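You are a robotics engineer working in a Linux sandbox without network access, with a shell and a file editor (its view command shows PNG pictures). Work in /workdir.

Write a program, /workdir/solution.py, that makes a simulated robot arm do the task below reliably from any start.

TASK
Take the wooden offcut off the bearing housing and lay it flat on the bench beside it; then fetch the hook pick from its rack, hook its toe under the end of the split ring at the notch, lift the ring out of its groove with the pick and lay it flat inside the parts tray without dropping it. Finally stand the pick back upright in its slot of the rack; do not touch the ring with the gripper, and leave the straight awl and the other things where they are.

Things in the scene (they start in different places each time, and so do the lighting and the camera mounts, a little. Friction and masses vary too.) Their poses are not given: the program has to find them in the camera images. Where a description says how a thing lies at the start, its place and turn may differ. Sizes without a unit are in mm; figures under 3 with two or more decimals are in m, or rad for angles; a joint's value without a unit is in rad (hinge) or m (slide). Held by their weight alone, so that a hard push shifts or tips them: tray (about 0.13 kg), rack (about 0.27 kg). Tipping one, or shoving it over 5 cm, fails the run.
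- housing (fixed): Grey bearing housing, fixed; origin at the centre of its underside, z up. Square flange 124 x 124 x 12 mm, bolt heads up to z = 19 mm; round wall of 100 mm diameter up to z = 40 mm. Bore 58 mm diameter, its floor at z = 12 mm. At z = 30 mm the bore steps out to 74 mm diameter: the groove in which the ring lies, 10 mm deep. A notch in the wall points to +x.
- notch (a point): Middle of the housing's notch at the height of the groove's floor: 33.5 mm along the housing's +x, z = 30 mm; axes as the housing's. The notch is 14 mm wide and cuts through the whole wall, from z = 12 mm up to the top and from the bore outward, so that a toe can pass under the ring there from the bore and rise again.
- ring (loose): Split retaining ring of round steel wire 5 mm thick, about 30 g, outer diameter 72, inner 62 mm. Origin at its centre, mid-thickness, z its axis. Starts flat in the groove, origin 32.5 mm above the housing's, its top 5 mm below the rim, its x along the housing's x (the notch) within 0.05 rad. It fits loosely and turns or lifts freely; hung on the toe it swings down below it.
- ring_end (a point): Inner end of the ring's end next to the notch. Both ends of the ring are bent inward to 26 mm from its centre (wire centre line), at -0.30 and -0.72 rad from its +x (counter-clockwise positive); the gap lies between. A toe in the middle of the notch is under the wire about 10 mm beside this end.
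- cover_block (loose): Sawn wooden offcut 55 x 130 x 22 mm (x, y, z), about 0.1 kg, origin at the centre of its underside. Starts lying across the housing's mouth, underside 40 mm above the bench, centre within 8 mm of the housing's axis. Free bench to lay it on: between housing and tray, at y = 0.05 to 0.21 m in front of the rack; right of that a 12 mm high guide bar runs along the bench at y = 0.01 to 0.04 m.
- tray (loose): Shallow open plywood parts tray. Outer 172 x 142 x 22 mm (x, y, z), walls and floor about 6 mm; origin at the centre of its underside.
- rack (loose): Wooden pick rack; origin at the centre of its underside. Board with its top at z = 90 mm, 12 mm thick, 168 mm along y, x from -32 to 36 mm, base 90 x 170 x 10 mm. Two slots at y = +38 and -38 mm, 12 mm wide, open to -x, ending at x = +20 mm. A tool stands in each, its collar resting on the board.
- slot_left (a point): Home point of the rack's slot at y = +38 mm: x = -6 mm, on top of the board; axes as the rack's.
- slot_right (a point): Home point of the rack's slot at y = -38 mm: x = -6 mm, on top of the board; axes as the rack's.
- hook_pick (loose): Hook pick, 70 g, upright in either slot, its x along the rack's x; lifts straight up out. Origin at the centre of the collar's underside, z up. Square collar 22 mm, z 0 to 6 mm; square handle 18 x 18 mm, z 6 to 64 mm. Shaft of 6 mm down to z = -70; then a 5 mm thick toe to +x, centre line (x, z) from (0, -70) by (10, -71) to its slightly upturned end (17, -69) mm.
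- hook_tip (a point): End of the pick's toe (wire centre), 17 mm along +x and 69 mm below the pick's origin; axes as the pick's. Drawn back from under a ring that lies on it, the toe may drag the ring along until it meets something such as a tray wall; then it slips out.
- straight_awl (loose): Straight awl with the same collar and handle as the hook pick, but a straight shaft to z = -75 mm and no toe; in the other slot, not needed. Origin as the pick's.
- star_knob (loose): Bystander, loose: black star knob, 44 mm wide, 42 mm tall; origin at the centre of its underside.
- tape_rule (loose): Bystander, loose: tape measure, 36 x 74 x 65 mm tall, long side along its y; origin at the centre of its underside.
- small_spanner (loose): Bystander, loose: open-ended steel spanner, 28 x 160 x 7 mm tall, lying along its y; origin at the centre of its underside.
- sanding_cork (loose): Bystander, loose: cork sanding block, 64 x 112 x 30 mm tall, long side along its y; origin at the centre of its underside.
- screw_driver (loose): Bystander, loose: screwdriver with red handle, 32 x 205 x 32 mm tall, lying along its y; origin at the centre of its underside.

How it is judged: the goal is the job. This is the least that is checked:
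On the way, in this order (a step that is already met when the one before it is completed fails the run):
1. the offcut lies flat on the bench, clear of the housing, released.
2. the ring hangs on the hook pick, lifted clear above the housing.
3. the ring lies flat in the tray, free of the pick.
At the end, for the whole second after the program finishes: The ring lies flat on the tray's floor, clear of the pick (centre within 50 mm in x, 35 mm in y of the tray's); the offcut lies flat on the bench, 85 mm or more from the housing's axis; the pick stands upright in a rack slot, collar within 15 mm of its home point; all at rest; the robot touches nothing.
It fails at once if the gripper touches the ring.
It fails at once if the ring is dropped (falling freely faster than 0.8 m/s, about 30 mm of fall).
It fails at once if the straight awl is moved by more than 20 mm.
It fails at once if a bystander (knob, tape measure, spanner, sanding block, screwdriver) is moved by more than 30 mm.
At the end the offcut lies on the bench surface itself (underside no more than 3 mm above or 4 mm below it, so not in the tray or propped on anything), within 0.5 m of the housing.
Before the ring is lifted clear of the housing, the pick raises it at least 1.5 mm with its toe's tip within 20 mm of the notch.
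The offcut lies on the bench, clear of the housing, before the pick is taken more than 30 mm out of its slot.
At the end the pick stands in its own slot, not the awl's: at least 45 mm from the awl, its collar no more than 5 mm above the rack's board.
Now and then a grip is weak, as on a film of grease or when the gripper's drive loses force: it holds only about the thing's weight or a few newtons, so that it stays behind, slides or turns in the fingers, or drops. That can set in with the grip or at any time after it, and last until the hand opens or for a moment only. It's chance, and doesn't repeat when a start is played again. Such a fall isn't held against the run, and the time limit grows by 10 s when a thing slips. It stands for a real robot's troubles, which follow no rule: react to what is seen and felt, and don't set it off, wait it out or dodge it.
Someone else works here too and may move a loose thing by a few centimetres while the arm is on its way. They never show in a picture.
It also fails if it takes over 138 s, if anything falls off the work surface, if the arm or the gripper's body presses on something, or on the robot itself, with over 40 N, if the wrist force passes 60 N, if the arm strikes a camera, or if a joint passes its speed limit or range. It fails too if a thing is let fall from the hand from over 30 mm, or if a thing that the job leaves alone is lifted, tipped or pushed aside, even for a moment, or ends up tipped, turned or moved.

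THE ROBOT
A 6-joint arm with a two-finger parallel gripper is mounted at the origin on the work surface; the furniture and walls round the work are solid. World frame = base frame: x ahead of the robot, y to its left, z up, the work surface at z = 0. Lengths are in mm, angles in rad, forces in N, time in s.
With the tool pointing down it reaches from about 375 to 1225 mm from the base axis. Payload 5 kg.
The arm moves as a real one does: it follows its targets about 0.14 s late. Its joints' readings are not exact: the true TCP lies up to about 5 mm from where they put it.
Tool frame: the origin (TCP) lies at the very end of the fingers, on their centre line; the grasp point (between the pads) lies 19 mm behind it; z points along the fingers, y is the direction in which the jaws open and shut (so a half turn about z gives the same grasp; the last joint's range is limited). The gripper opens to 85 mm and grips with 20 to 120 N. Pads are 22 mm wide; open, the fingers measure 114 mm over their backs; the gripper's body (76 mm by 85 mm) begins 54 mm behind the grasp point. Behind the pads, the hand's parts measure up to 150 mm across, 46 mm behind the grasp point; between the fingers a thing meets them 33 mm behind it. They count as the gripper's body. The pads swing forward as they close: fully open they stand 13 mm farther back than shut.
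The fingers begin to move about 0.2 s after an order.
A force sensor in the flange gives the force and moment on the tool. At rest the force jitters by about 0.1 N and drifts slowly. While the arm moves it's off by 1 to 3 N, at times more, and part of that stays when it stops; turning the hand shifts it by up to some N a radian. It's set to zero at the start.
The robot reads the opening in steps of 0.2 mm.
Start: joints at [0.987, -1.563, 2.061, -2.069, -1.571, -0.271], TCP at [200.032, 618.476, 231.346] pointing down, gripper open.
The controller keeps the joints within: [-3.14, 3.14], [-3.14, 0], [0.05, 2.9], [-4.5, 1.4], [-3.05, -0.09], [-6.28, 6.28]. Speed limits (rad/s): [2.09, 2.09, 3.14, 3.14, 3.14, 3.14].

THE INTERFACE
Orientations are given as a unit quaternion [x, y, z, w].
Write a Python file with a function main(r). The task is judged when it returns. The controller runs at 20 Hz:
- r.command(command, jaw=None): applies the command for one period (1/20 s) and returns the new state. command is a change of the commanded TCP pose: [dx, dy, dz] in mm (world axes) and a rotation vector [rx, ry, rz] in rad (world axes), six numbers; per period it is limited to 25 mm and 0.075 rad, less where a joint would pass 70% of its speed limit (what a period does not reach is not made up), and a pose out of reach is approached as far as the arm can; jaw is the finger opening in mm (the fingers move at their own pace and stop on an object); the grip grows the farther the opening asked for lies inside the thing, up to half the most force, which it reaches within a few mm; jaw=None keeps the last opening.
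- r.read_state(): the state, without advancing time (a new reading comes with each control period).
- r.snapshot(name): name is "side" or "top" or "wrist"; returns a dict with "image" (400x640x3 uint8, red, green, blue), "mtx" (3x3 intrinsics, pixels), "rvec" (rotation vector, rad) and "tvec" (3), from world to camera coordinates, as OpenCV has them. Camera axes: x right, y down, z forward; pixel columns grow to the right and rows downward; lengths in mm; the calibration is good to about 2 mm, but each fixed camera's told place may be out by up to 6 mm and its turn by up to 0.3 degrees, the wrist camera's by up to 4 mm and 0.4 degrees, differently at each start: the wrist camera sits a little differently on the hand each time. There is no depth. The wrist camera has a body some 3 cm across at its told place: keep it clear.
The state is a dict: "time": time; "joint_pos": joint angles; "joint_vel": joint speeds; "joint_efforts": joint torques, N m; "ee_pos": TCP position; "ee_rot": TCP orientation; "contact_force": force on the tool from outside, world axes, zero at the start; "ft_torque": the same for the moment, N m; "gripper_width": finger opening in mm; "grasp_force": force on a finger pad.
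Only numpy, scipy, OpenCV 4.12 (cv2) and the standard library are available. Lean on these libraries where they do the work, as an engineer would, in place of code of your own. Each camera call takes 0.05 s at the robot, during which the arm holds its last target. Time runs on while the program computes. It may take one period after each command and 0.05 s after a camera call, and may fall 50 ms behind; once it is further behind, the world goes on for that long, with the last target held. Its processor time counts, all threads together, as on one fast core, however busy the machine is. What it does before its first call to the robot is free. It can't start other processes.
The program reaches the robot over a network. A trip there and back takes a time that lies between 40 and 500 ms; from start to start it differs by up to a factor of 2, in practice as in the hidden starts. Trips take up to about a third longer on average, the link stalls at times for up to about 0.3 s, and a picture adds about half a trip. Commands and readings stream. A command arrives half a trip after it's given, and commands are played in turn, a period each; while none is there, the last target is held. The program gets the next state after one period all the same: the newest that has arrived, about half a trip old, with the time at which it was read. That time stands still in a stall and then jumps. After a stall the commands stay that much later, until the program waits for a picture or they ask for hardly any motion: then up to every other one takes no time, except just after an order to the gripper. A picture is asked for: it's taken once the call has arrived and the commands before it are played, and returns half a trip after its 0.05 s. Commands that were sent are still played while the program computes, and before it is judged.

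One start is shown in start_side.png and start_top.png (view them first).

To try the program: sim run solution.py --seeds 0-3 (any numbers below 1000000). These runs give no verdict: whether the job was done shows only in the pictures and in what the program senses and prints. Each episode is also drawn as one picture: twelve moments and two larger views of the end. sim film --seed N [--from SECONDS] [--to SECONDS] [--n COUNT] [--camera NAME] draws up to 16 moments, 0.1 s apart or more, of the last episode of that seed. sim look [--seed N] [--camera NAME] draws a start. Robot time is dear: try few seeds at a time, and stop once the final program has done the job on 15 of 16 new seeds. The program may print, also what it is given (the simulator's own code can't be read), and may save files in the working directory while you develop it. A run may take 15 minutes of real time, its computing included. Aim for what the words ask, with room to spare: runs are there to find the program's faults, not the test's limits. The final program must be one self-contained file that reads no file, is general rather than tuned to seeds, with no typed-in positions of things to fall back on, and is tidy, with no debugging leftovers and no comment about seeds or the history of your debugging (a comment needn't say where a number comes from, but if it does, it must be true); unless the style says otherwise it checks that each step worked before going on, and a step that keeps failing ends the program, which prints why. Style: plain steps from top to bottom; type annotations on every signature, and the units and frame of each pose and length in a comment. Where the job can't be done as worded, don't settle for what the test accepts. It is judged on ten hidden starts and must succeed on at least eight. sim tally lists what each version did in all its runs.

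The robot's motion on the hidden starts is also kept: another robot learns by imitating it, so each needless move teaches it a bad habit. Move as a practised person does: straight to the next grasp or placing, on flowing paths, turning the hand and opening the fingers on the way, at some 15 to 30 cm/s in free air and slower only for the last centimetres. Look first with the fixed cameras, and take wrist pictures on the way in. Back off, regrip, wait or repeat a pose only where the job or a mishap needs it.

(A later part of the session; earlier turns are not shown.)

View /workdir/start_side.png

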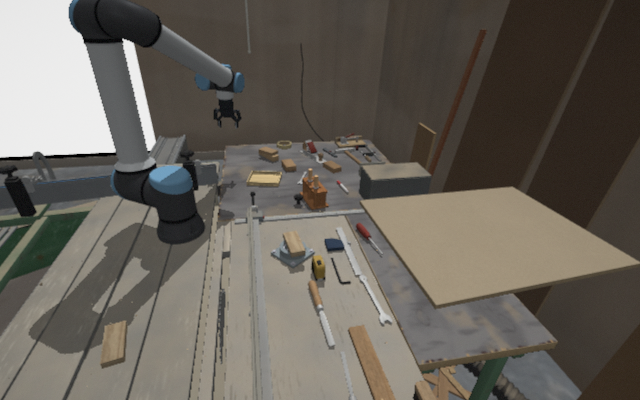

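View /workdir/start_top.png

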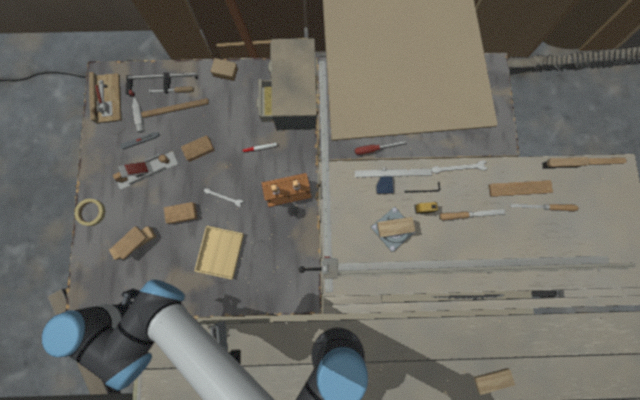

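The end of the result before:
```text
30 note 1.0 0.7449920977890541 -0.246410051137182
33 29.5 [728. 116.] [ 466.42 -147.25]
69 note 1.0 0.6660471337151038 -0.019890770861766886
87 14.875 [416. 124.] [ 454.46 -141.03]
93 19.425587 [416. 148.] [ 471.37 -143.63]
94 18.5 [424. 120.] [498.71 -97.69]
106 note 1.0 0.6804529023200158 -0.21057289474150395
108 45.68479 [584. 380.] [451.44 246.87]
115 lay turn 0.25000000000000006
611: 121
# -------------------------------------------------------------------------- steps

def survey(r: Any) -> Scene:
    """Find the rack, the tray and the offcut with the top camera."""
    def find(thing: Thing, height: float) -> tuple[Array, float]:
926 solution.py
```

```bash
cd /workdir; sed -n '75,135p;300,470p' solution.py
```

```bash
cd /workdir; sed -n '470,930p' solution.py
```

```text


# ------------------------------------------------------------------------- things

@dataclass(frozen=True)
class Thing:
    """What a thing looks like: its shape and its warmth, log(red / blue)."""
    name: str
    parts: tuple[Array, ...]  # corners of convex parts, mm, in the thing's frame
    top: float                # height of the face that a camera above sees, mm, thing's frame
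    warmth: Span              # of the surroundings, and of the thing itself


# The offcut's frame has x along its length here, as the hand's has when it holds it.
OFFCUT = Thing("offcut", (lattice((-65, 65), (-27.5, 27.5), (0, 22)),), 22, (-0.1, 0.4))
TRAY = Thing("tray", (lattice((-86, 86), (-71, 71), (0, 22)),), 22, (0.15, 0.42))
RACK = Thing("rack", (lattice((-32, 36), (-84, 84), (78, 90)), lattice((-28, 32), (-78, 78), (10, 78)),
                      lattice((-45, 45), (-85, 85), (0, 10))), 90, (0.45, 0.8))
# The flange's rounded edges make it look a little smaller than it is.
HOUSING = Thing("housing", (lattice((-61.5, 61.5), (-61.5, 61.5), (0, 12)),
                            np.r_[circle(50, 12), circle(50, 40)]), 12, (0.15, -0.2))
TOOL = Thing("tool", (lattice((-11, 11), (-11, 11), (0, 6)),
                      np.r_[lattice((-7.5, 7.5), (-7.5, 7.5), (6,)),
                            lattice((-8.5, 8.5), (-8.5, 8.5), (25, 63))]), 64, (0.8, 0.3))
HELD_PICK = (lattice((-12, 12), (-12, 12), (69, 134)),
             lattice((-4, 21), (-4, 4), (-4, 70)))  # boxes round the pick, mm, heel frame

OFFCUT_WIDTH, HANDLE_WIDTH = 55.0, 18.0             # between the pads, mm
RIM, WIRE_RADIUS, WIRE_Z = 40.0, 33.5, 32.5         # wall's top; ring's centre line; mm, housing frame
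OVER_TOOLS = 172.0                                  # clear of the tools' handles, mm, rack frame
TRAY_FLOOR = 6.0                                    # mm, tray frame
SLOT_X, SLOTS_Y, BOARD = -6.0, (38.0, -38.0), 90.0  # the slots' home points, mm, rack frame
SHAFT, GRIP_Z = 70.0, 19.0                          # heel below, TCP above the pick's origin, mm
GUIDE_BAR_Y, FREE_STRIP_Y = (10.0, 40.0), (50.0, 210.0)  # as the task gives them, mm, world
FENCE = (335.0, 135.0, 110.0)  # the bench's fixed fence and lever stay below these x, y, z, mm, world
WORK_CENTRE, WORK_HALF = np.array([540.0, 100.0, 0.0]), (240.0, 480.0)  # area searched, mm, world

# Edges of the open left pad as (start, end, number of points), mm, hand frame.
PAD_EDGES = (((6, 42.6, 13.8), (-4, 42.6, 13.8), 10), ((-10.4, 42.6, 22), (-10.4, 42.6, 34), 8),
             ((11, 44.5, 44), (11, 44.5, 20), 12), ((11, 44.3, 16.8), (11, 43.2, 16.8), 3))
# Pairs of points just on and just off the pick's steel as the wrist camera sees it, mm, heel frame.
STEEL_EDGES = np.array(
    [((8.4, y, 76), (7.6, y, 78)) for y in np.linspace(-4.5, 4.5, 7)]         # collar to handle
    + [((10.3, y, 71.5), (11, y, 70)) for y in (-8, -6, 6, 8)]                # collar's front
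    + [((11, 10.2 * s, 73), (11, 12 * s, 73)) for s in (1, -1)]               # collar's sides
    + [((0, 2 * s, z), (0, 4.2 * s, z)) for s in (1, -1) for z in (20, 45)]   # shaft
    + [((x, 1.4 * s, 0), (x, 3.7 * s, 0)) for s in (1, -1) for x in (10, 16)]  # toe
    + [((18.3, y, 1), (21, y, 0.5)) for y in (-0.8, -0.4, 0, 0.4, 0.8)])      # tip


def gripper_parts(width: float) -> list[Array]:
    """Boxes (mm, hand frame) that enclose the fingers at the given opening (mm)."""
    half, back = width / 2, 13 * (width / 85) ** 3
    pads = [lattice((-13, 13), (s * (half - 1), s * (half + 17)), (back - 1, 60)) for s in (1, -1)]
    links = [lattice((-21, 21), (s * max(half - 22, 0), s * 80), (back + 36, 100)) for s in (1, -1)]
    return pads + links


# ------------------------------------------------------------------------- vision

class View:
    shifts = lattice(*[range(-6, 7)] * 3)  # mm, hand frame
    pixels = view.pixels(points + shifts[:, None])
    contrast = sample(view.light, pixels + 2.5 * normals) - sample(view.light, pixels - 2.5 * normals)
    shift = shifts[np.clip(contrast, -0.5, 0.5).mean(1).argmax()]
    for reach in (3, 2):
        targets, _ = find_edges(-np.exp(view.light), view.pixels(points + shift), normals, reach)
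        shift = least_squares(lambda s: ((view.pixels(points + s) - targets) * normals).sum(1),
                              shift, loss="soft_l1", f_scale=0.3).x
    return told @ frame(*shift)


def measure_offcut(view: View, held: Array) -> Array:
    """The held offcut's pose in the hand frame; `held` itself unless it has slid or swung."""
    guesses = [view.hand @ frame(z=12, pitch=swing) @ frame(z=-12 - slide) @ held
               for slide, swing in ((0, 0), (8, 0), (4, 0.2), (4, -0.2), (4, 0.45), (4, -0.45))]
    for guess in guesses:
        pose, share = fit(view, OFFCUT, guess, (0, 2, 4), (16, 8, 5, 3))
        if share > 0.8:
            seen = np.linalg.inv(view.hand) @ pose
            ends = lattice((-65, 65), (0,), (0,))
            return seen if np.abs(apply(seen, ends) - apply(held, ends))[:, 2].max() > 3.5 else held
    return held


def shows_toe(view: View, tool: Array) -> bool:
    """Whether grey steel shows in the slot ahead of the tool's collar."""
    slot = view.at(view.warm, tool, lattice((11, 13, 15, 17), (-2, -1, 0, 1, 2), (-69,)))
    board = view.at(view.warm, tool, lattice((-10, 0, 10), (-22, 22), (0,)))
    return bool(np.median(slot.reshape(4, 5).min(1)) < 0.6 * np.median(board))


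def groove_colours(view: View, housing: Array, angles: Array) -> Array:
    """Colour where the ring's wire lies at these angles (rad), less that of the housing's wall."""
    def colours(points: Array) -> Array:
        return np.c_[view.at(view.warm, housing, points), view.at(view.green, housing, points)]

    wall = np.median(colours(circle(43.5, RIM, np.linspace(-2.4, 2.4, 40))), axis=0)
    return colours(circle(WIRE_RADIUS, WIRE_Z, angles)) - wall


def find_notch(view: View, housing: Array) -> tuple[Array, Array]:
    """The housing's pose, turned in quarters to match the ring's gap; and the ring's colour."""
    def ridge(points: Array, beside: Array) -> float:
        """0 to 1 as the points are lighter than those to either side, as on a round wire."""
        left, middle, right = (view.at(view.light, pose, points + k * beside) for k in (-1, 0, 1))
        return float(np.clip((middle - np.maximum(left, right)) / 0.08, 0, 1).mean())

    steel = np.median(groove_colours(view, housing, np.linspace(0, 2 * np.pi, 60)), axis=0)
    trust = 2 * min(np.linalg.norm(steel) / 0.04, 1)  # the housing may be as grey as the ring
    gap = np.linspace(-0.56, -0.46, 7)                # rad, housing frame
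    poses, scores = [housing @ frame(yaw=k * np.pi / 2) for k in range(4)], []
    for pose in poses:
        wire = max(ridge(circle(r, WIRE_Z + 1, gap), circle(2.6, 0, gap)) for r in (32.7, 33.5, 34.3))
        bent_ends = [max(ridge(np.vstack([circle(r, WIRE_Z + 1, [angle]) for r in (27, 28, 29, 30)]),
                               circle(3.2, 0, [angle + np.pi / 2]))
                         for angle in end + np.linspace(-0.06, 0.06, 5)) for end in (-0.30, -0.72)]
        colour = np.clip(groove_colours(view, pose, gap).mean(0) @ steel / (steel @ steel + 1e-9), 0, 1)
        scores.append(np.mean(bent_ends) - wire - trust * colour)
    if np.diff(np.sort(scores))[-1] < 0.25:
        raise StepFailed("the ring's gap cannot be made out")
    return poses[int(np.argmax(scores))], steel


def groove_is_empty(view: View, housing: Array, steel: Array) -> bool:
    """False if the ring's colour still shows clearly in the groove beside the notch."""
    colours = groove_colours(view, housing, np.linspace(-0.1, 1.0, 20))
    return bool(np.median(colours @ steel) < 0.5 * steel @ steel + 1e-4)


def pick_has_slipped(view: View, heel: Array) -> bool:
    """Whether the handle's foot is out of place, given the heel's pose in the hand frame."""
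    on_collar, on_handle = view.pixels(apply(view.hand @ heel, STEEL_EDGES[:7])).transpose(1, 0, 2)
    expected = (on_collar + on_handle) / 2
    found, drops = find_edges(view.warm, expected, np.tile([0.0, -1.0], (7, 1)), 8)
    return bool(np.median(drops) < 0.12 or abs(np.median(found[:, 1] - expected[:, 1])) > 3.5)


def measure_heel(view: View, heel: Array) -> Array:
    """The heel's pose in the hand frame, seen against wood; `heel` itself if that still fits."""
    def scores(poses: list[Array]) -> Array:
        warm = sample(view.warm, view.pixels(np.array([apply(view.hand @ p, STEEL_EDGES) for p in poses])
                                             .reshape(len(poses), -1, 3)))
        return np.clip(warm[:, 1::2] - warm[:, ::2], -0.1, 0.4).mean(1)

    # The pads keep the pick in their plane: it can only slide and swing about their middle.
    length = 19 + GRIP_Z + SHAFT
    poses = [frame(z=19, pitch=swing) @ frame(z=-length - slide)
             for slide in np.arange(-3, 44, 1.5) for swing in np.arange(-0.7, 0.7, 0.02)]
    rough = poses[scores(poses).argmax()]
    nudges = [frame(x, 0, z, 0, swing) for x, z, swing in lattice((-2, -1, 0, 1, 2), (-1, 0, 1), (-0.01, 0, 0.01))]
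    poses = [rough @ nudge for nudge in nudges]
    found = scores(poses)
    return poses[found.argmax()] if found.max() > 1.2 * scores([heel @ n for n in nudges]).max() else heel


def ring_hangs(view: View, heel: Array, wood: float) -> bool:
    """Whether steel shows on both sides of the heel (world) against wood of this warmth."""
    across = lattice(np.arange(-14, 26), (-18, 18), (-4,))  # mm from the heel, level
    warm = view.at(view.warm, frame(*heel[:3, 3], yaw_of(heel)), across)
    return bool(warm.reshape(-1, 2).min(0).max() < 0.5 * wood)


def ring_in_tray(view: View, tray: Array, wood: float) -> bool:
    """Whether the ring's whole circle shows on the floor of the tray, of this warmth."""
    centres = lattice(np.arange(-46, 47, 1.5), np.arange(-31, 32, 1.5), (0,))  # mm, tray frame
    wire = circle(WIRE_RADIUS, TRAY_FLOOR + 2.5)
    return bool((view.at(view.warm, tray, centres[:, None] + wire) < 0.55 * wood).mean(1).max() > 0.8)


def tray_warmth(view: View, tray: Array) -> float:
    """Warmth of the tray's floor."""
    return float(np.median(view.at(view.warm, tray, lattice(range(-30, 71, 10), range(-50, 51, 10), (TRAY_FLOOR,)))))


# ------------------------------------------------------------------------- motion

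PERIOD = 0.05                # of the controller, s
FAST = 280.0                 # in free air, mm/s
TURN_RATE = 1.25             # rad/s
SQUEEZE = 0.95               # mm inside a thing: about 25 N, so that it gives way in a knock
FIRM, CONTACT = 20.0, 12.0   # least force on a pad in a sound grip; upward force of a knock; N


class Arm:
    """Smooth moves, gripping and wrist pictures."""

    def __init__(self, r: Any) -> None:
        self.r = r
        self.state = r.read_state()
        self.hand = frame(*self.state["ee_pos"])  # commanded hand pose
        self.hand[:3, :3] = Rotation.from_quat(self.state["ee_rot"]).as_matrix() * [1, -1, -1]
        self.jaw = 85.0                           # ordered opening, mm
        self.held = np.eye(4)                     # frame that moves steer, in the hand frame
        self.last_touch = self.state              # newest state in which the pads felt something
        shot = r.snapshot("wrist")
        self.told_mount = camera_of(shot) @ self.hand  # hand to camera frame
        self.mount = correct_mount(shot, self.told_mount)

    def pose(self) -> Array:
        """Commanded pose of the steered frame: the hand's, the held offcut's or the heel's."""
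        return self.hand @ self.held

    def feel(self, state: dict[str, Any]) -> None:
        """Take in a new reading."""
        self.state = state
        if state["grasp_force"] > 0.05:
            self.last_touch = state

    def step(self, hand: Array) -> None:
        """Command a hand pose for one period."""
        turn = Rotation.from_matrix(hand[:3, :3] @ self.hand[:3, :3].T).as_rotvec()
        self.feel(self.r.command(np.r_[hand[:3, 3] - self.hand[:3, 3], turn], self.jaw))
        self.hand = hand

    def wait(self, seconds: float, until: Callable[[], bool]) -> bool:
        """Hold still until the condition is met; False if that takes longer than given."""
        for _ in range(round(seconds / PERIOD)):
            self.step(self.hand)
            if until():
                return True
        return False

    def move(self, legs: Sequence[Leg], stop: Callable[[], bool] | None = None, ease: float = 0.45) -> bool:
        """Go through the legs in one motion, rounded over `ease` (s); False if `stop` cut it short."""
        now = self.pose()
        knots, times = [np.r_[now[:3, 3], yaw_of(now), pitch_of(now)]], [0.0]
        for pose, speed in legs:
            knots.append(np.r_[pose[:3, 3], nearest_turn(yaw_of(pose), knots[-1][3]), pitch_of(pose)])
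            change = knots[-1] - knots[-2]
            times.append(times[-1] + max(np.linalg.norm(change[:3]) / speed,
                                         np.linalg.norm(change[3:]) / TURN_RATE, 1e-4))
```

```text
                                         np.linalg.norm(change[3:]) / TURN_RATE, 1e-4))
        window = np.hanning(round(ease / PERIOD) + 2)[1:-1]
        clock = PERIOD * np.arange(2 - len(window), np.ceil(times[-1] / PERIOD) + len(window))
        path = [np.convolve(np.interp(clock, times, axis), window / window.sum(), "valid")
                for axis in np.transpose(knots)]
        to_hand = np.linalg.inv(self.held)
        for values in np.transpose(path):
            self.step(frame(*values) @ to_hand)
            if stop and stop():
                return False
        return True

    def knocked(self) -> bool:
        """Whether the hand, or what it holds, presses down on something."""
        return self.state["contact_force"][2] > CONTACT

    def weak(self) -> bool:
        """Whether the pads press with less force than a sound grip has."""
        return self.state["grasp_force"] < FIRM

    def empty(self) -> bool:
        """Whether the pads have lost what they held."""
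        return self.state["time"] - self.last_touch["time"] > 0.12 and self.state["grasp_force"] <= 0.05

    def upset(self) -> bool:
        """Whether the held thing is lost or has knocked on something."""
        return self.empty() or self.knocked()

    def grip(self, size: float) -> bool:
        """Close on a thing of this size (mm); False unless the grip feels sound."""
        self.jaw, self.last_touch = size - SQUEEZE, self.state
        return self.wait(2.0, lambda: not self.weak())

    def release(self, opening: float) -> bool:
        """Open to this width (mm); True if the thing stayed in the pads, unknocked, until then."""
        def free() -> bool:
            nonlocal calm
            opened = self.state["gripper_width"] - shut
            calm = calm and not (opened < SQUEEZE and self.upset())
            return opened > 2

        calm, shut, self.jaw, self.held = True, self.jaw, opening, np.eye(4)
        if not self.wait(2.5, free):
            raise StepFailed("the gripper does not open")
        return calm

    def look(self) -> View:
        """A wrist picture with the corrected camera pose and the fingers masked out."""
        shot = self.r.snapshot("wrist")
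        self.feel(self.r.read_state())
        hand = np.linalg.inv(camera_of(shot)) @ self.told_mount
        view = View(shot, self.mount @ np.linalg.inv(hand))
        view.hand = hand
        view.hide(gripper_parts(self.jaw), hand)
        return view


# ----------------------------------------------------------------------- planning

@dataclass
class Scene:
    """What is known of the bench; poses are world poses, refined as the hand comes near."""
    top: View
    rack: Array
    tray: Array
    offcut: Array
    housing: Array
    slot_y: float = 0.0         # of the pick's slot, mm, rack frame; 0 while it is not known
    pick_out: bool = False      # the pick has left its slot
    steel: Array | None = None  # the ring's colour, once the notch has been found


def route(start: Array, goal: Array, scene: Scene, radius: float, drop: float, speed: float = FAST) -> list[Leg]:
    """Legs from one pose to another that pass over the things on the bench and the rack.

    The load reaches `radius` (mm) sideways and `drop` (mm) down from the steered frame.
    """
    steps = np.arange(41)
    line = np.linspace(start[:3, 3], goal[:3, 3], len(steps))
    reach = np.hypot(line[:, 0], line[:, 1])
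    line[:, :2] *= np.maximum(min(400, reach[0], reach[-1]) / reach, 1)[:, None]  # keep off the base

    x, y, _ = within(scene.rack, line).T
    floor = np.full(len(steps), 70.0)  # clear of the tallest bystander, mm, world
    floor[(line[:, 0] < FENCE[0] + radius) & (line[:, 1] < FENCE[1] + radius)] = FENCE[2]
    floor[(np.abs(x) < 45 + radius) & (np.abs(y) < 85 + radius)] = BOARD + 15
    for slot_y in (-scene.slot_y,) if scene.pick_out else SLOTS_Y:
        floor[np.hypot(x - SLOT_X, y - slot_y) < 26 + radius] = OVER_TOOLS
    heights, corners = np.maximum(line[:, 2], floor + drop), [0]
    while corners[-1] < steps[-1]:  # the shortest line that stays above these heights
        rise = heights[corners[-1] + 1:] - heights[corners[-1]]
        corners.append(corners[-1] + 1 + int(np.argmax(rise / steps[1:len(rise) + 1])))
    line[:, 2] = np.interp(steps, corners, heights[corners])

    turns = np.linspace((yaw_of(start), pitch_of(start)),
                        (nearest_turn(yaw_of(goal), yaw_of(start)), pitch_of(goal)), len(steps))
    return [(frame(*point, *turn), speed) for point, turn in zip(line, turns)] + [(goal, speed)]


def free_spot(scene: Scene, tried: list[Array]) -> Array:
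    """Pose for the offcut on clear bench near the housing, away from the poses already tried."""
    def footprint(pose: Array, half: Span) -> Array:
        return (np.abs(within(pose, grid)[..., :2]) < half).all(2)

    def distance_to(blocked: Array) -> Array:
        return cell * cv2.distanceTransform((~blocked).astype(np.uint8), cv2.DIST_L2, 5)

    cell = 4.0  # mm
    grid = level_grid(WORK_CENTRE, (WORK_HALF[0] + 40, WORK_HALF[1] + 100), cell)
    x, y = grid[..., 0], grid[..., 1]
    warm, light = (scene.top.at(channel, np.eye(4), grid) for channel in (scene.top.warm, scene.top.light))

    # Anything much lighter, darker or more colourful than the bench round it is an obstacle.
    bench = cv2.medianBlur(np.clip(45 * light, 0, 255).astype(np.uint8), 31) / 45
    low = footprint(scene.tray, (86, 71)) | footprint(scene.housing, (62, 62))
    low |= (y > GUIDE_BAR_Y[0]) & (y < GUIDE_BAR_Y[1])
    other = (np.abs(light - bench) > 0.3) | (warm > 0.36) | (warm < -0.25)
    beige = y < GUIDE_BAR_Y[0]  # right of the bar, bare metal shows only by being greyer
    other |= beige & (warm < np.median(warm[beige]) - 0.05)
    other &= distance_to(low) > 12
    other |= (x < FENCE[0]) & (y < FENCE[1])
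    other = cv2.morphologyEx(other.astype(np.uint8), cv2.MORPH_OPEN, np.ones((2, 2))) > 0
    for pose in tried:
        low |= footprint(pose, (30, 15))
    rack = footprint(scene.rack, (45, 85))
    needs = (  # distances to obstacles, and the points (mm, offcut frame) that must keep off them
        (distance_to(low | other | rack), lattice(np.linspace(-65, 65, 7), (-27.5, 0, 27.5), (0,))),
        (distance_to(low | other | rack), lattice((-11, 11), (-50, 50), (0,))),  # fingers
        (distance_to(other | rack), lattice((-20, 20), (-62, 62), (0,))),        # knuckles
        (distance_to(rack), lattice((90,), (0,), (0,))))                         # wrist camera

    away = np.hypot(x - scene.housing[0, 3], y - scene.housing[1, 3])
    allowed = (np.hypot(x, y) > 400) & (x > 360) & (x < 730) & (away < 470)
    cost = 0.04 * away + 0.08 * np.abs(y - np.clip(y, FREE_STRIP_Y[0] + 40, FREE_STRIP_Y[1])) + 10 * (y < 0)
    cost += 25 * (x > scene.rack[0, 3] - 30)  # level with the rack or behind it
    cells = np.argwhere(allowed)[::3]
    options = []
    for turn in np.arange(-6, 6) * np.pi / 12:
        yaw = yaw_of(scene.offcut) + turn
        if abs(yaw) > 2.6:  # would wind up the wrist
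            continue
        room = np.min([sample(distance, (cells[:, None] + apply(frame(yaw=yaw), points)[:, :2] / cell)[..., ::-1]).min(1)
                       for distance, points in needs], axis=0)
        score = np.interp(room, (0, 10, 25, 45), (-100, 10, 40, 48)) - cost[tuple(cells.T)]
        score -= 3 * abs(turn) + 2 * abs(yaw - yaw_of(scene.rack))  # turning now, and next for the rack
        best = score.argmax()
        options.append((score[best], room[best], frame(*grid[tuple(cells[best])], yaw)))
    _, room, spot = max(options, key=lambda option: option[0])
    if room < 8:
        raise StepFailed("there is no clear bench for the offcut near the housing")
    return spot


def lies_on_bench(scene: Scene, bench_z: float) -> bool:
    """Whether the offcut is level at the bench's height (mm, world), clear of what could prop it."""
    underside = apply(scene.offcut, lattice(np.linspace(-65, 65, 14), (-27.5, 0, 27.5), (0,)))
    clear = all(np.any(np.abs(within(pose, underside)[:, :2]) > half, axis=1).all()
                for pose, half in ((scene.housing, (66, 66)), (scene.tray, (83, 68))))
    on_bar = np.any((underside[:, 1] > GUIDE_BAR_Y[0] + 3) & (underside[:, 1] < GUIDE_BAR_Y[1] - 3))
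    return clear and not on_bar and bool(np.abs(underside[:, 2] - bench_z).max() < 7)


def laying_frame(scene: Scene) -> Array:
    """Frame at the tray's centre in which to lay the ring: x along the tray, away from the tools."""
    tools = apply(scene.rack, lattice((SLOT_X,), SLOTS_Y, (0,)))
    for turn in (0, 0.25, -0.25, np.pi):
        pose = scene.tray @ frame(yaw=turn)
        x, y, _ = within(pose, tools).T
        if not np.any((x > 0) & (x < 175) & (np.abs(y) < 65)):  # where the leaning hand will be
            break
    return pose


# -------------------------------------------------------------------------- steps

def survey(r: Any) -> Scene:
    """Find the rack, the tray and the offcut with the top camera."""
    def find(thing: Thing, height: float) -> tuple[Array, float]:
        rough = search(top, thing, WORK_CENTRE + [0, 0, height], WORK_HALF, np.arange(-8, 8) * np.pi / 16)
        pose, share = fit(top, thing, rough, free=(0, 1, 3), reaches=(4, 3))
        top.hide(thing.parts, pose)
        return pose, share

    def unlike_offcut(found: tuple[Array, float]) -> float:
        """Low for a block of the right size with the bluish housing on both sides."""
        flanks = top.at(top.warm, found[0], lattice((-15, 0, 15), (-50, -42, 42, 50), (0,)))
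        return float(np.maximum(flanks, -0.15).mean()) - 0.3 * found[1]

    shot = r.snapshot("top")
    top = View(shot, camera_of(shot))
    rack, tray = find(RACK, 0), find(TRAY, 0)
    offcut = min((find(OFFCUT, RIM) for _ in range(4)), key=unlike_offcut)
    for thing, (_, share) in ((RACK, rack), (TRAY, tray), (OFFCUT, offcut)):
        if share < 0.5:
            raise StepFailed(f"the top camera does not show the {thing.name}")
    return Scene(top, rack[0], tray[0], offcut[0], housing=frame(*offcut[0][:2, 3]))


def look_at_housing(arm: Arm, scene: Scene) -> None:
    """Come over the offcut and measure it and the housing under it."""
    guess = frame(*scene.offcut[:3, 3], nearest_turn(yaw_of(scene.offcut), yaw_of(arm.hand) / 2, np.pi))
    arm.move(route(arm.pose(), guess @ frame(-15, 0, 90), scene, 55, 0))
    view = arm.look()
    offcut = locate(view, OFFCUT, guess)
    if offcut is None:
        raise StepFailed("the wrist camera does not show the offcut on the housing")
    view.hide(OFFCUT.parts, offcut)
    housing = locate(view, HOUSING, scene.housing, shift=24, turn=0.8)
    if housing is None:
        raise StepFailed("the wrist camera does not show the housing")
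    # Unless the offcut has been moved meanwhile, its shift is the top camera's error.
    error = frame(*(offcut - guess)[:2, 3])
    if np.linalg.norm(error[:2, 3]) < 16:
        scene.top.to_camera = scene.top.to_camera @ np.linalg.inv(error)
        scene.rack, scene.tray = error @ scene.rack, error @ scene.tray
    scene.offcut, scene.housing = offcut, housing


def find_offcut_again(arm: Arm, scene: Scene) -> None:
    """After a mishap, look for the offcut, first just beyond where it was last felt."""
    near = frame(*(arm.last_touch["ee_pos"][:2] + arm.hand[:2, 3]) / 2, 0, yaw_of(arm.hand))
    height = 190.0  # of the TCP, mm, world
    for _ in range(TRIES):
        arm.move(route(arm.pose(), near @ frame(-25, 0, height), scene, 55, 0))
        view = arm.look()
        view.hide(RACK.parts, scene.rack)
        view.hide(TRAY.parts, scene.tray)
        yaws = yaw_of(near) + np.arange(-12, 12) * np.pi / 24
        roughs = [search(view, OFFCUT, near[:3, 3] + [0, 0, z], (0.8 * height,) * 2, yaws) for z in (0, 20, RIM)]
        pose, share = max((fit(view, OFFCUT, rough, (0, 1, 2, 3, 4), (12, 8, 5, 3)) for rough in roughs),
                          key=lambda found: found[1])
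        ends = view.at(view.clear, pose, lattice((-75, 75), (-25, 25), (22,)))
        if share > 0.65 and ends.min() > 0.9:
            scene.offcut = pose
            return
        if share > 0.5:  # seen in part
            near = frame(*pose[:2, 3], 0, yaw_of(near))
        else:
            height += 50
    raise StepFailed("the offcut slipped and is not to be seen lying on its face")


def carry_offcut(arm: Arm, scene: Scene, spot: Array) -> bool:
    """Grip the offcut and lower it to just over the spot; False if it is lost on the way."""
    # With the TCP 1 mm above the offcut's underside, the half-open pads end 5 mm above it.
    arm.jaw = 72.0
    arm.move([*route(arm.pose(), scene.offcut @ frame(z=40), scene, 55, 0), (scene.offcut @ frame(z=1), 110)])
    if not arm.grip(OFFCUT_WIDTH):
        return False
    arm.held = frame(z=-1)
    lifted = frame(z=12) @ arm.pose()
    if not arm.move([(lifted, 100), *route(lifted, spot @ frame(z=36), scene, 70, 4)], stop=arm.empty):
        return False
    arm.held = measure_offcut(arm.look(), arm.held)
    return not arm.empty() and arm.move([(spot @ frame(z=12), 120), (spot @ frame(z=2.5), 45)], stop=arm.upset)


def clear_offcut(arm: Arm, scene: Scene) -> None:
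    """Take the offcut off the housing and lay it on the bench."""
    bench_z, tried = scene.offcut[2, 3] - RIM, []  # mm, world
    for _ in range(TRIES):
        spot = frame(z=bench_z) @ free_spot(scene, tried)
        carried = carry_offcut(arm, scene, spot)
        if arm.knocked():
            tried.append(spot)
        if arm.release(70) and carried:
            return
        print("The offcut slipped or met something; looking for it.")
        find_offcut_again(arm, scene)
        if lies_on_bench(scene, bench_z):
            return
    raise StepFailed("the offcut could not be laid on the bench")


def find_rack(view: View, scene: Scene) -> None:
    """Update the rack's pose from a wrist picture."""
    rack = locate(view, RACK, scene.rack)
    if rack is None:
        raise StepFailed("the wrist camera does not show the rack")
    scene.rack = rack


def find_tool(view: View, scene: Scene, slot_y: float) -> Array | None:
    """Pose of the tool that stands in the slot at this y (mm, rack frame), if there is one."""
    board = np.zeros_like(view.clear)  # a tool stands out only against the rack
    fill_hull(board, view.pixels(apply(scene.rack, lattice((-30, 34), (-82, 82), (BOARD,)))), 1)
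    view.clear *= board
    tool, share = max((fit(view, TOOL, scene.rack @ frame(SLOT_X + x, slot_y, BOARD), (0, 1), (8, 4, 3))
                       for x in (0, -10, 10)), key=lambda found: round(found[1], 1))
    return tool if share > 0.6 else None


def find_pick(arm: Arm, scene: Scene) -> Array:
    """Pose of the pick: look down the slots, the nearer first, for the tool that has a toe."""
    slot_y = scene.slot_y or float(np.copysign(SLOTS_Y[0], within(scene.rack, arm.hand[:3, 3])[1]))
    for _ in range(TRIES):
        legs = route(arm.pose(), scene.rack @ frame(-53, 0.8 * slot_y - 3, OVER_TOOLS), scene, 55, 0)
        arm.move(legs)
        view = arm.look()
        find_rack(view, scene)
        x, y, _ = within(scene.rack, view.eye())
        if not (0 < x < 45 and abs(y - slot_y) < 18):
            continue  # the rack has been moved, and the slot cannot be seen into from here
        tool = find_tool(view, scene, slot_y)
        if tool is not None and (scene.slot_y or shows_toe(view, tool)):
            scene.slot_y = slot_y
            return tool
        if scene.slot_y:
            raise StepFailed("the pick has fallen and does not stand in its slot")
        slot_y = -slot_y
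    raise StepFailed("neither slot shows a tool with a toe")


def fetch_pick(arm: Arm, scene: Scene) -> bool:
    """Take the pick and bring it over the housing; False if the grip fails on the way."""
    def failing() -> bool:
        return arm.empty() or (arm.weak() and within(scene.rack, arm.pose()[:3, 3])[0] < -50)

    pick = find_pick(arm, scene)
    arm.jaw = 40.0
    arm.move([(pick @ frame(z=80), 200), (pick @ frame(z=GRIP_Z), 120)])
    if not arm.grip(HANDLE_WIDTH):
        return False
    arm.held, scene.pick_out = frame(z=-GRIP_Z - SHAFT), True
    out = pick @ frame(-40, 0, 20)  # up the slot and out of its open end
    return arm.move([(pick @ frame(z=-10), 150), (out, 200), *route(out, housing_view(scene, out), scene, 22, 4)],
                    stop=failing)


def housing_view(scene: Scene, start: Array) -> Array:
    """Heel pose, for a move from `start`, at which the pick hides none of the ring."""
    yaw = yaw_of(start if scene.steel is None else scene.housing)
    return frame(*scene.housing[:3, 3], yaw) @ frame(-48, 0, 88)


def hook_ring(arm: Arm, scene: Scene) -> bool:
    """Put the toe under the ring at the notch and lift it; False if the pick must be regripped."""
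    def heel(x: float, z: float, pitch: float = 0) -> Array:
        """Heel pose (mm, housing frame) in the notch, 1 mm further from the ring's bent end."""
        return scene.housing @ frame(x, 1, z, 0, pitch)

    for _ in range(TRIES):
        view = arm.look()
        if pick_has_slipped(view, arm.held) or arm.weak():
            return False
        view.hide(HELD_PICK, view.hand @ arm.held)
        housing = locate(view, HOUSING, scene.housing, shift=12, turn=0.12)
        if housing is None:
            raise StepFailed("the wrist camera does not show the housing")
        scene.housing, scene.steel = find_notch(view, housing) if scene.steel is None else (housing, scene.steel)

        # Down the bore, out under the wire, then up and back so that the ring stands up on
        # its far side; the toe is tipped up to keep the ring in the corner by the shaft.
        if arm.move([(heel(0, 54), 180), (heel(0, 22), 80), (heel(24, 22), 50), (heel(24, 40), 45),
                     (heel(20, 62, -0.12), 70), (heel(8, 88, -0.25), 90), (heel(0, 135, -0.35), 130)],
                    stop=arm.upset):
            if groove_is_empty(arm.look(), scene.housing, scene.steel):
                return True
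        if arm.empty():
            raise StepFailed("the pick fell from the fingers at the housing")
        print("The ring did not come out; trying again.")
        z = within(scene.housing, arm.pose()[:3, 3])[2]
        arm.move([(heel(0, z), 60), (heel(0, max(z, 60)), 120), (housing_view(scene, arm.pose()), 200)])
    raise StepFailed("the ring could not be hooked")


def lay_ring(arm: Arm, scene: Scene) -> None:
    """Carry the hanging ring to the tray and lay it down flat."""
    def heel(x: float, z: float, pitch: float) -> Array:
        """Heel pose (mm, laying frame)."""
        return laying_frame(scene) @ frame(x, 0, z, 0, pitch)

    def look() -> tuple[View, float]:
        """A picture that updates the tray's pose and the grip; also the warmth of the tray."""
        view = arm.look()
        if arm.empty():
            raise StepFailed("the pick fell from the fingers on the way to the tray or in it")
        view.hide(HELD_PICK, view.hand @ arm.held)
        tray = locate(view, TRAY, scene.tray)
        if tray is None:
            raise StepFailed("the wrist camera does not show the tray")
        scene.tray, arm.held = tray, measure_heel(view, arm.held)
        return view, tray_warmth(view, tray)

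    # The long easing keeps the ring from swinging.
    arm.move(route(arm.pose(), heel(-48, 90, -0.3), scene, 40, 65, 230), stop=arm.empty, ease=0.9)
    view, wood = look()
    for attempt in range(TRIES):
        if not ring_hangs(view, view.hand @ arm.held, wood):
            raise StepFailed("the ring is neither on the pick nor flat in the tray")
        # The ring's foot meets the floor at a shallow angle and trails behind while the toe
        # lets it down; then the toe is tipped down and drawn out from under the wire. If the
        # ring clung to it before, the toe now draws it against the tray's wall.
        drawn = -36 if attempt else 8
        arm.move([(heel(-48, 75, -0.3), 100), (heel(-9, 62.5, -0.3), 80), (heel(17, 48, -0.22), 80),
                  (heel(33, 28, 0), 80), (heel(37, 17, 0.45), 60), (heel(drawn, 17, 0.45), 60),
                  (heel(drawn - 2, 35, 0.3), 100), (heel(drawn - 6, 85, 0), 200)], stop=arm.empty)
        view, wood = look()
        if ring_in_tray(view, scene.tray, wood):
            return
        print("The ring does not lie in the tray yet.")
    raise StepFailed("the ring would not come off the pick")


def return_pick(arm: Arm, scene: Scene, drop: float = 4) -> None:
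    """Stand the pick in its slot; it may reach `drop` (mm) below where the heel is taken to be."""
    def heel(x: float, z: float) -> Array:
        """Heel pose (mm) from the home point's foot on the bench, along the rack's axes."""
        return scene.rack @ frame(SLOT_X + x, scene.slot_y, z)

    over = BOARD + 16 + drop
    legs = [*route(arm.pose(), heel(-45, over), scene, 22, drop), (heel(-4, over), 200)]
    for _ in range(TRIES):
        if not arm.move(legs, stop=arm.empty):
            break
        view = arm.look()
        view.hide(HELD_PICK, view.hand @ arm.held)
        find_rack(view, scene)
        arm.held = measure_heel(view, arm.held)
        seated = BOARD - SHAFT + 1.5
        if arm.move([(heel(-4, BOARD + 10), 120), (heel(-3, 70), 120), (heel(0, 36), 140), (heel(0, seated), 50)],
                    stop=arm.upset) or arm.empty() or within(scene.rack, arm.pose()[:3, 3])[2] < 50:
            break
        print("The toe missed the slot; trying again.")
        legs = [(heel(-4, over), 120)]
    arm.release(40)
    scene.pick_out = False
    arm.move(route(arm.pose(), heel(0, OVER_TOOLS + 5), scene, 10, 0, 220))
    view = arm.look()
    find_rack(view, scene)
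    if find_tool(view, scene, scene.slot_y) is None:
        raise StepFailed("the pick does not stand in its slot")


def main(r: Any) -> None:
    """Do the job, or print why it had to stop."""
    try:
        scene = survey(r)
        arm = Arm(r)
        look_at_housing(arm, scene)
        clear_offcut(arm, scene)
        for _ in range(TRIES):
            if fetch_pick(arm, scene) and hook_ring(arm, scene):
                break
            print("The grip on the pick failed; taking it anew.")
            if scene.pick_out and not arm.empty():
                return_pick(arm, scene, drop=45)
            else:
                arm.release(40)
                scene.pick_out = False
        else:
            raise StepFailed("the pick keeps slipping")
        lay_ring(arm, scene)
        return_pick(arm, scene)
        print("Done: the offcut is on the bench, the ring in the tray and the pick in its slot.")
    except StepFailed as reason:
        print(f"Stopped: {reason}.")
```

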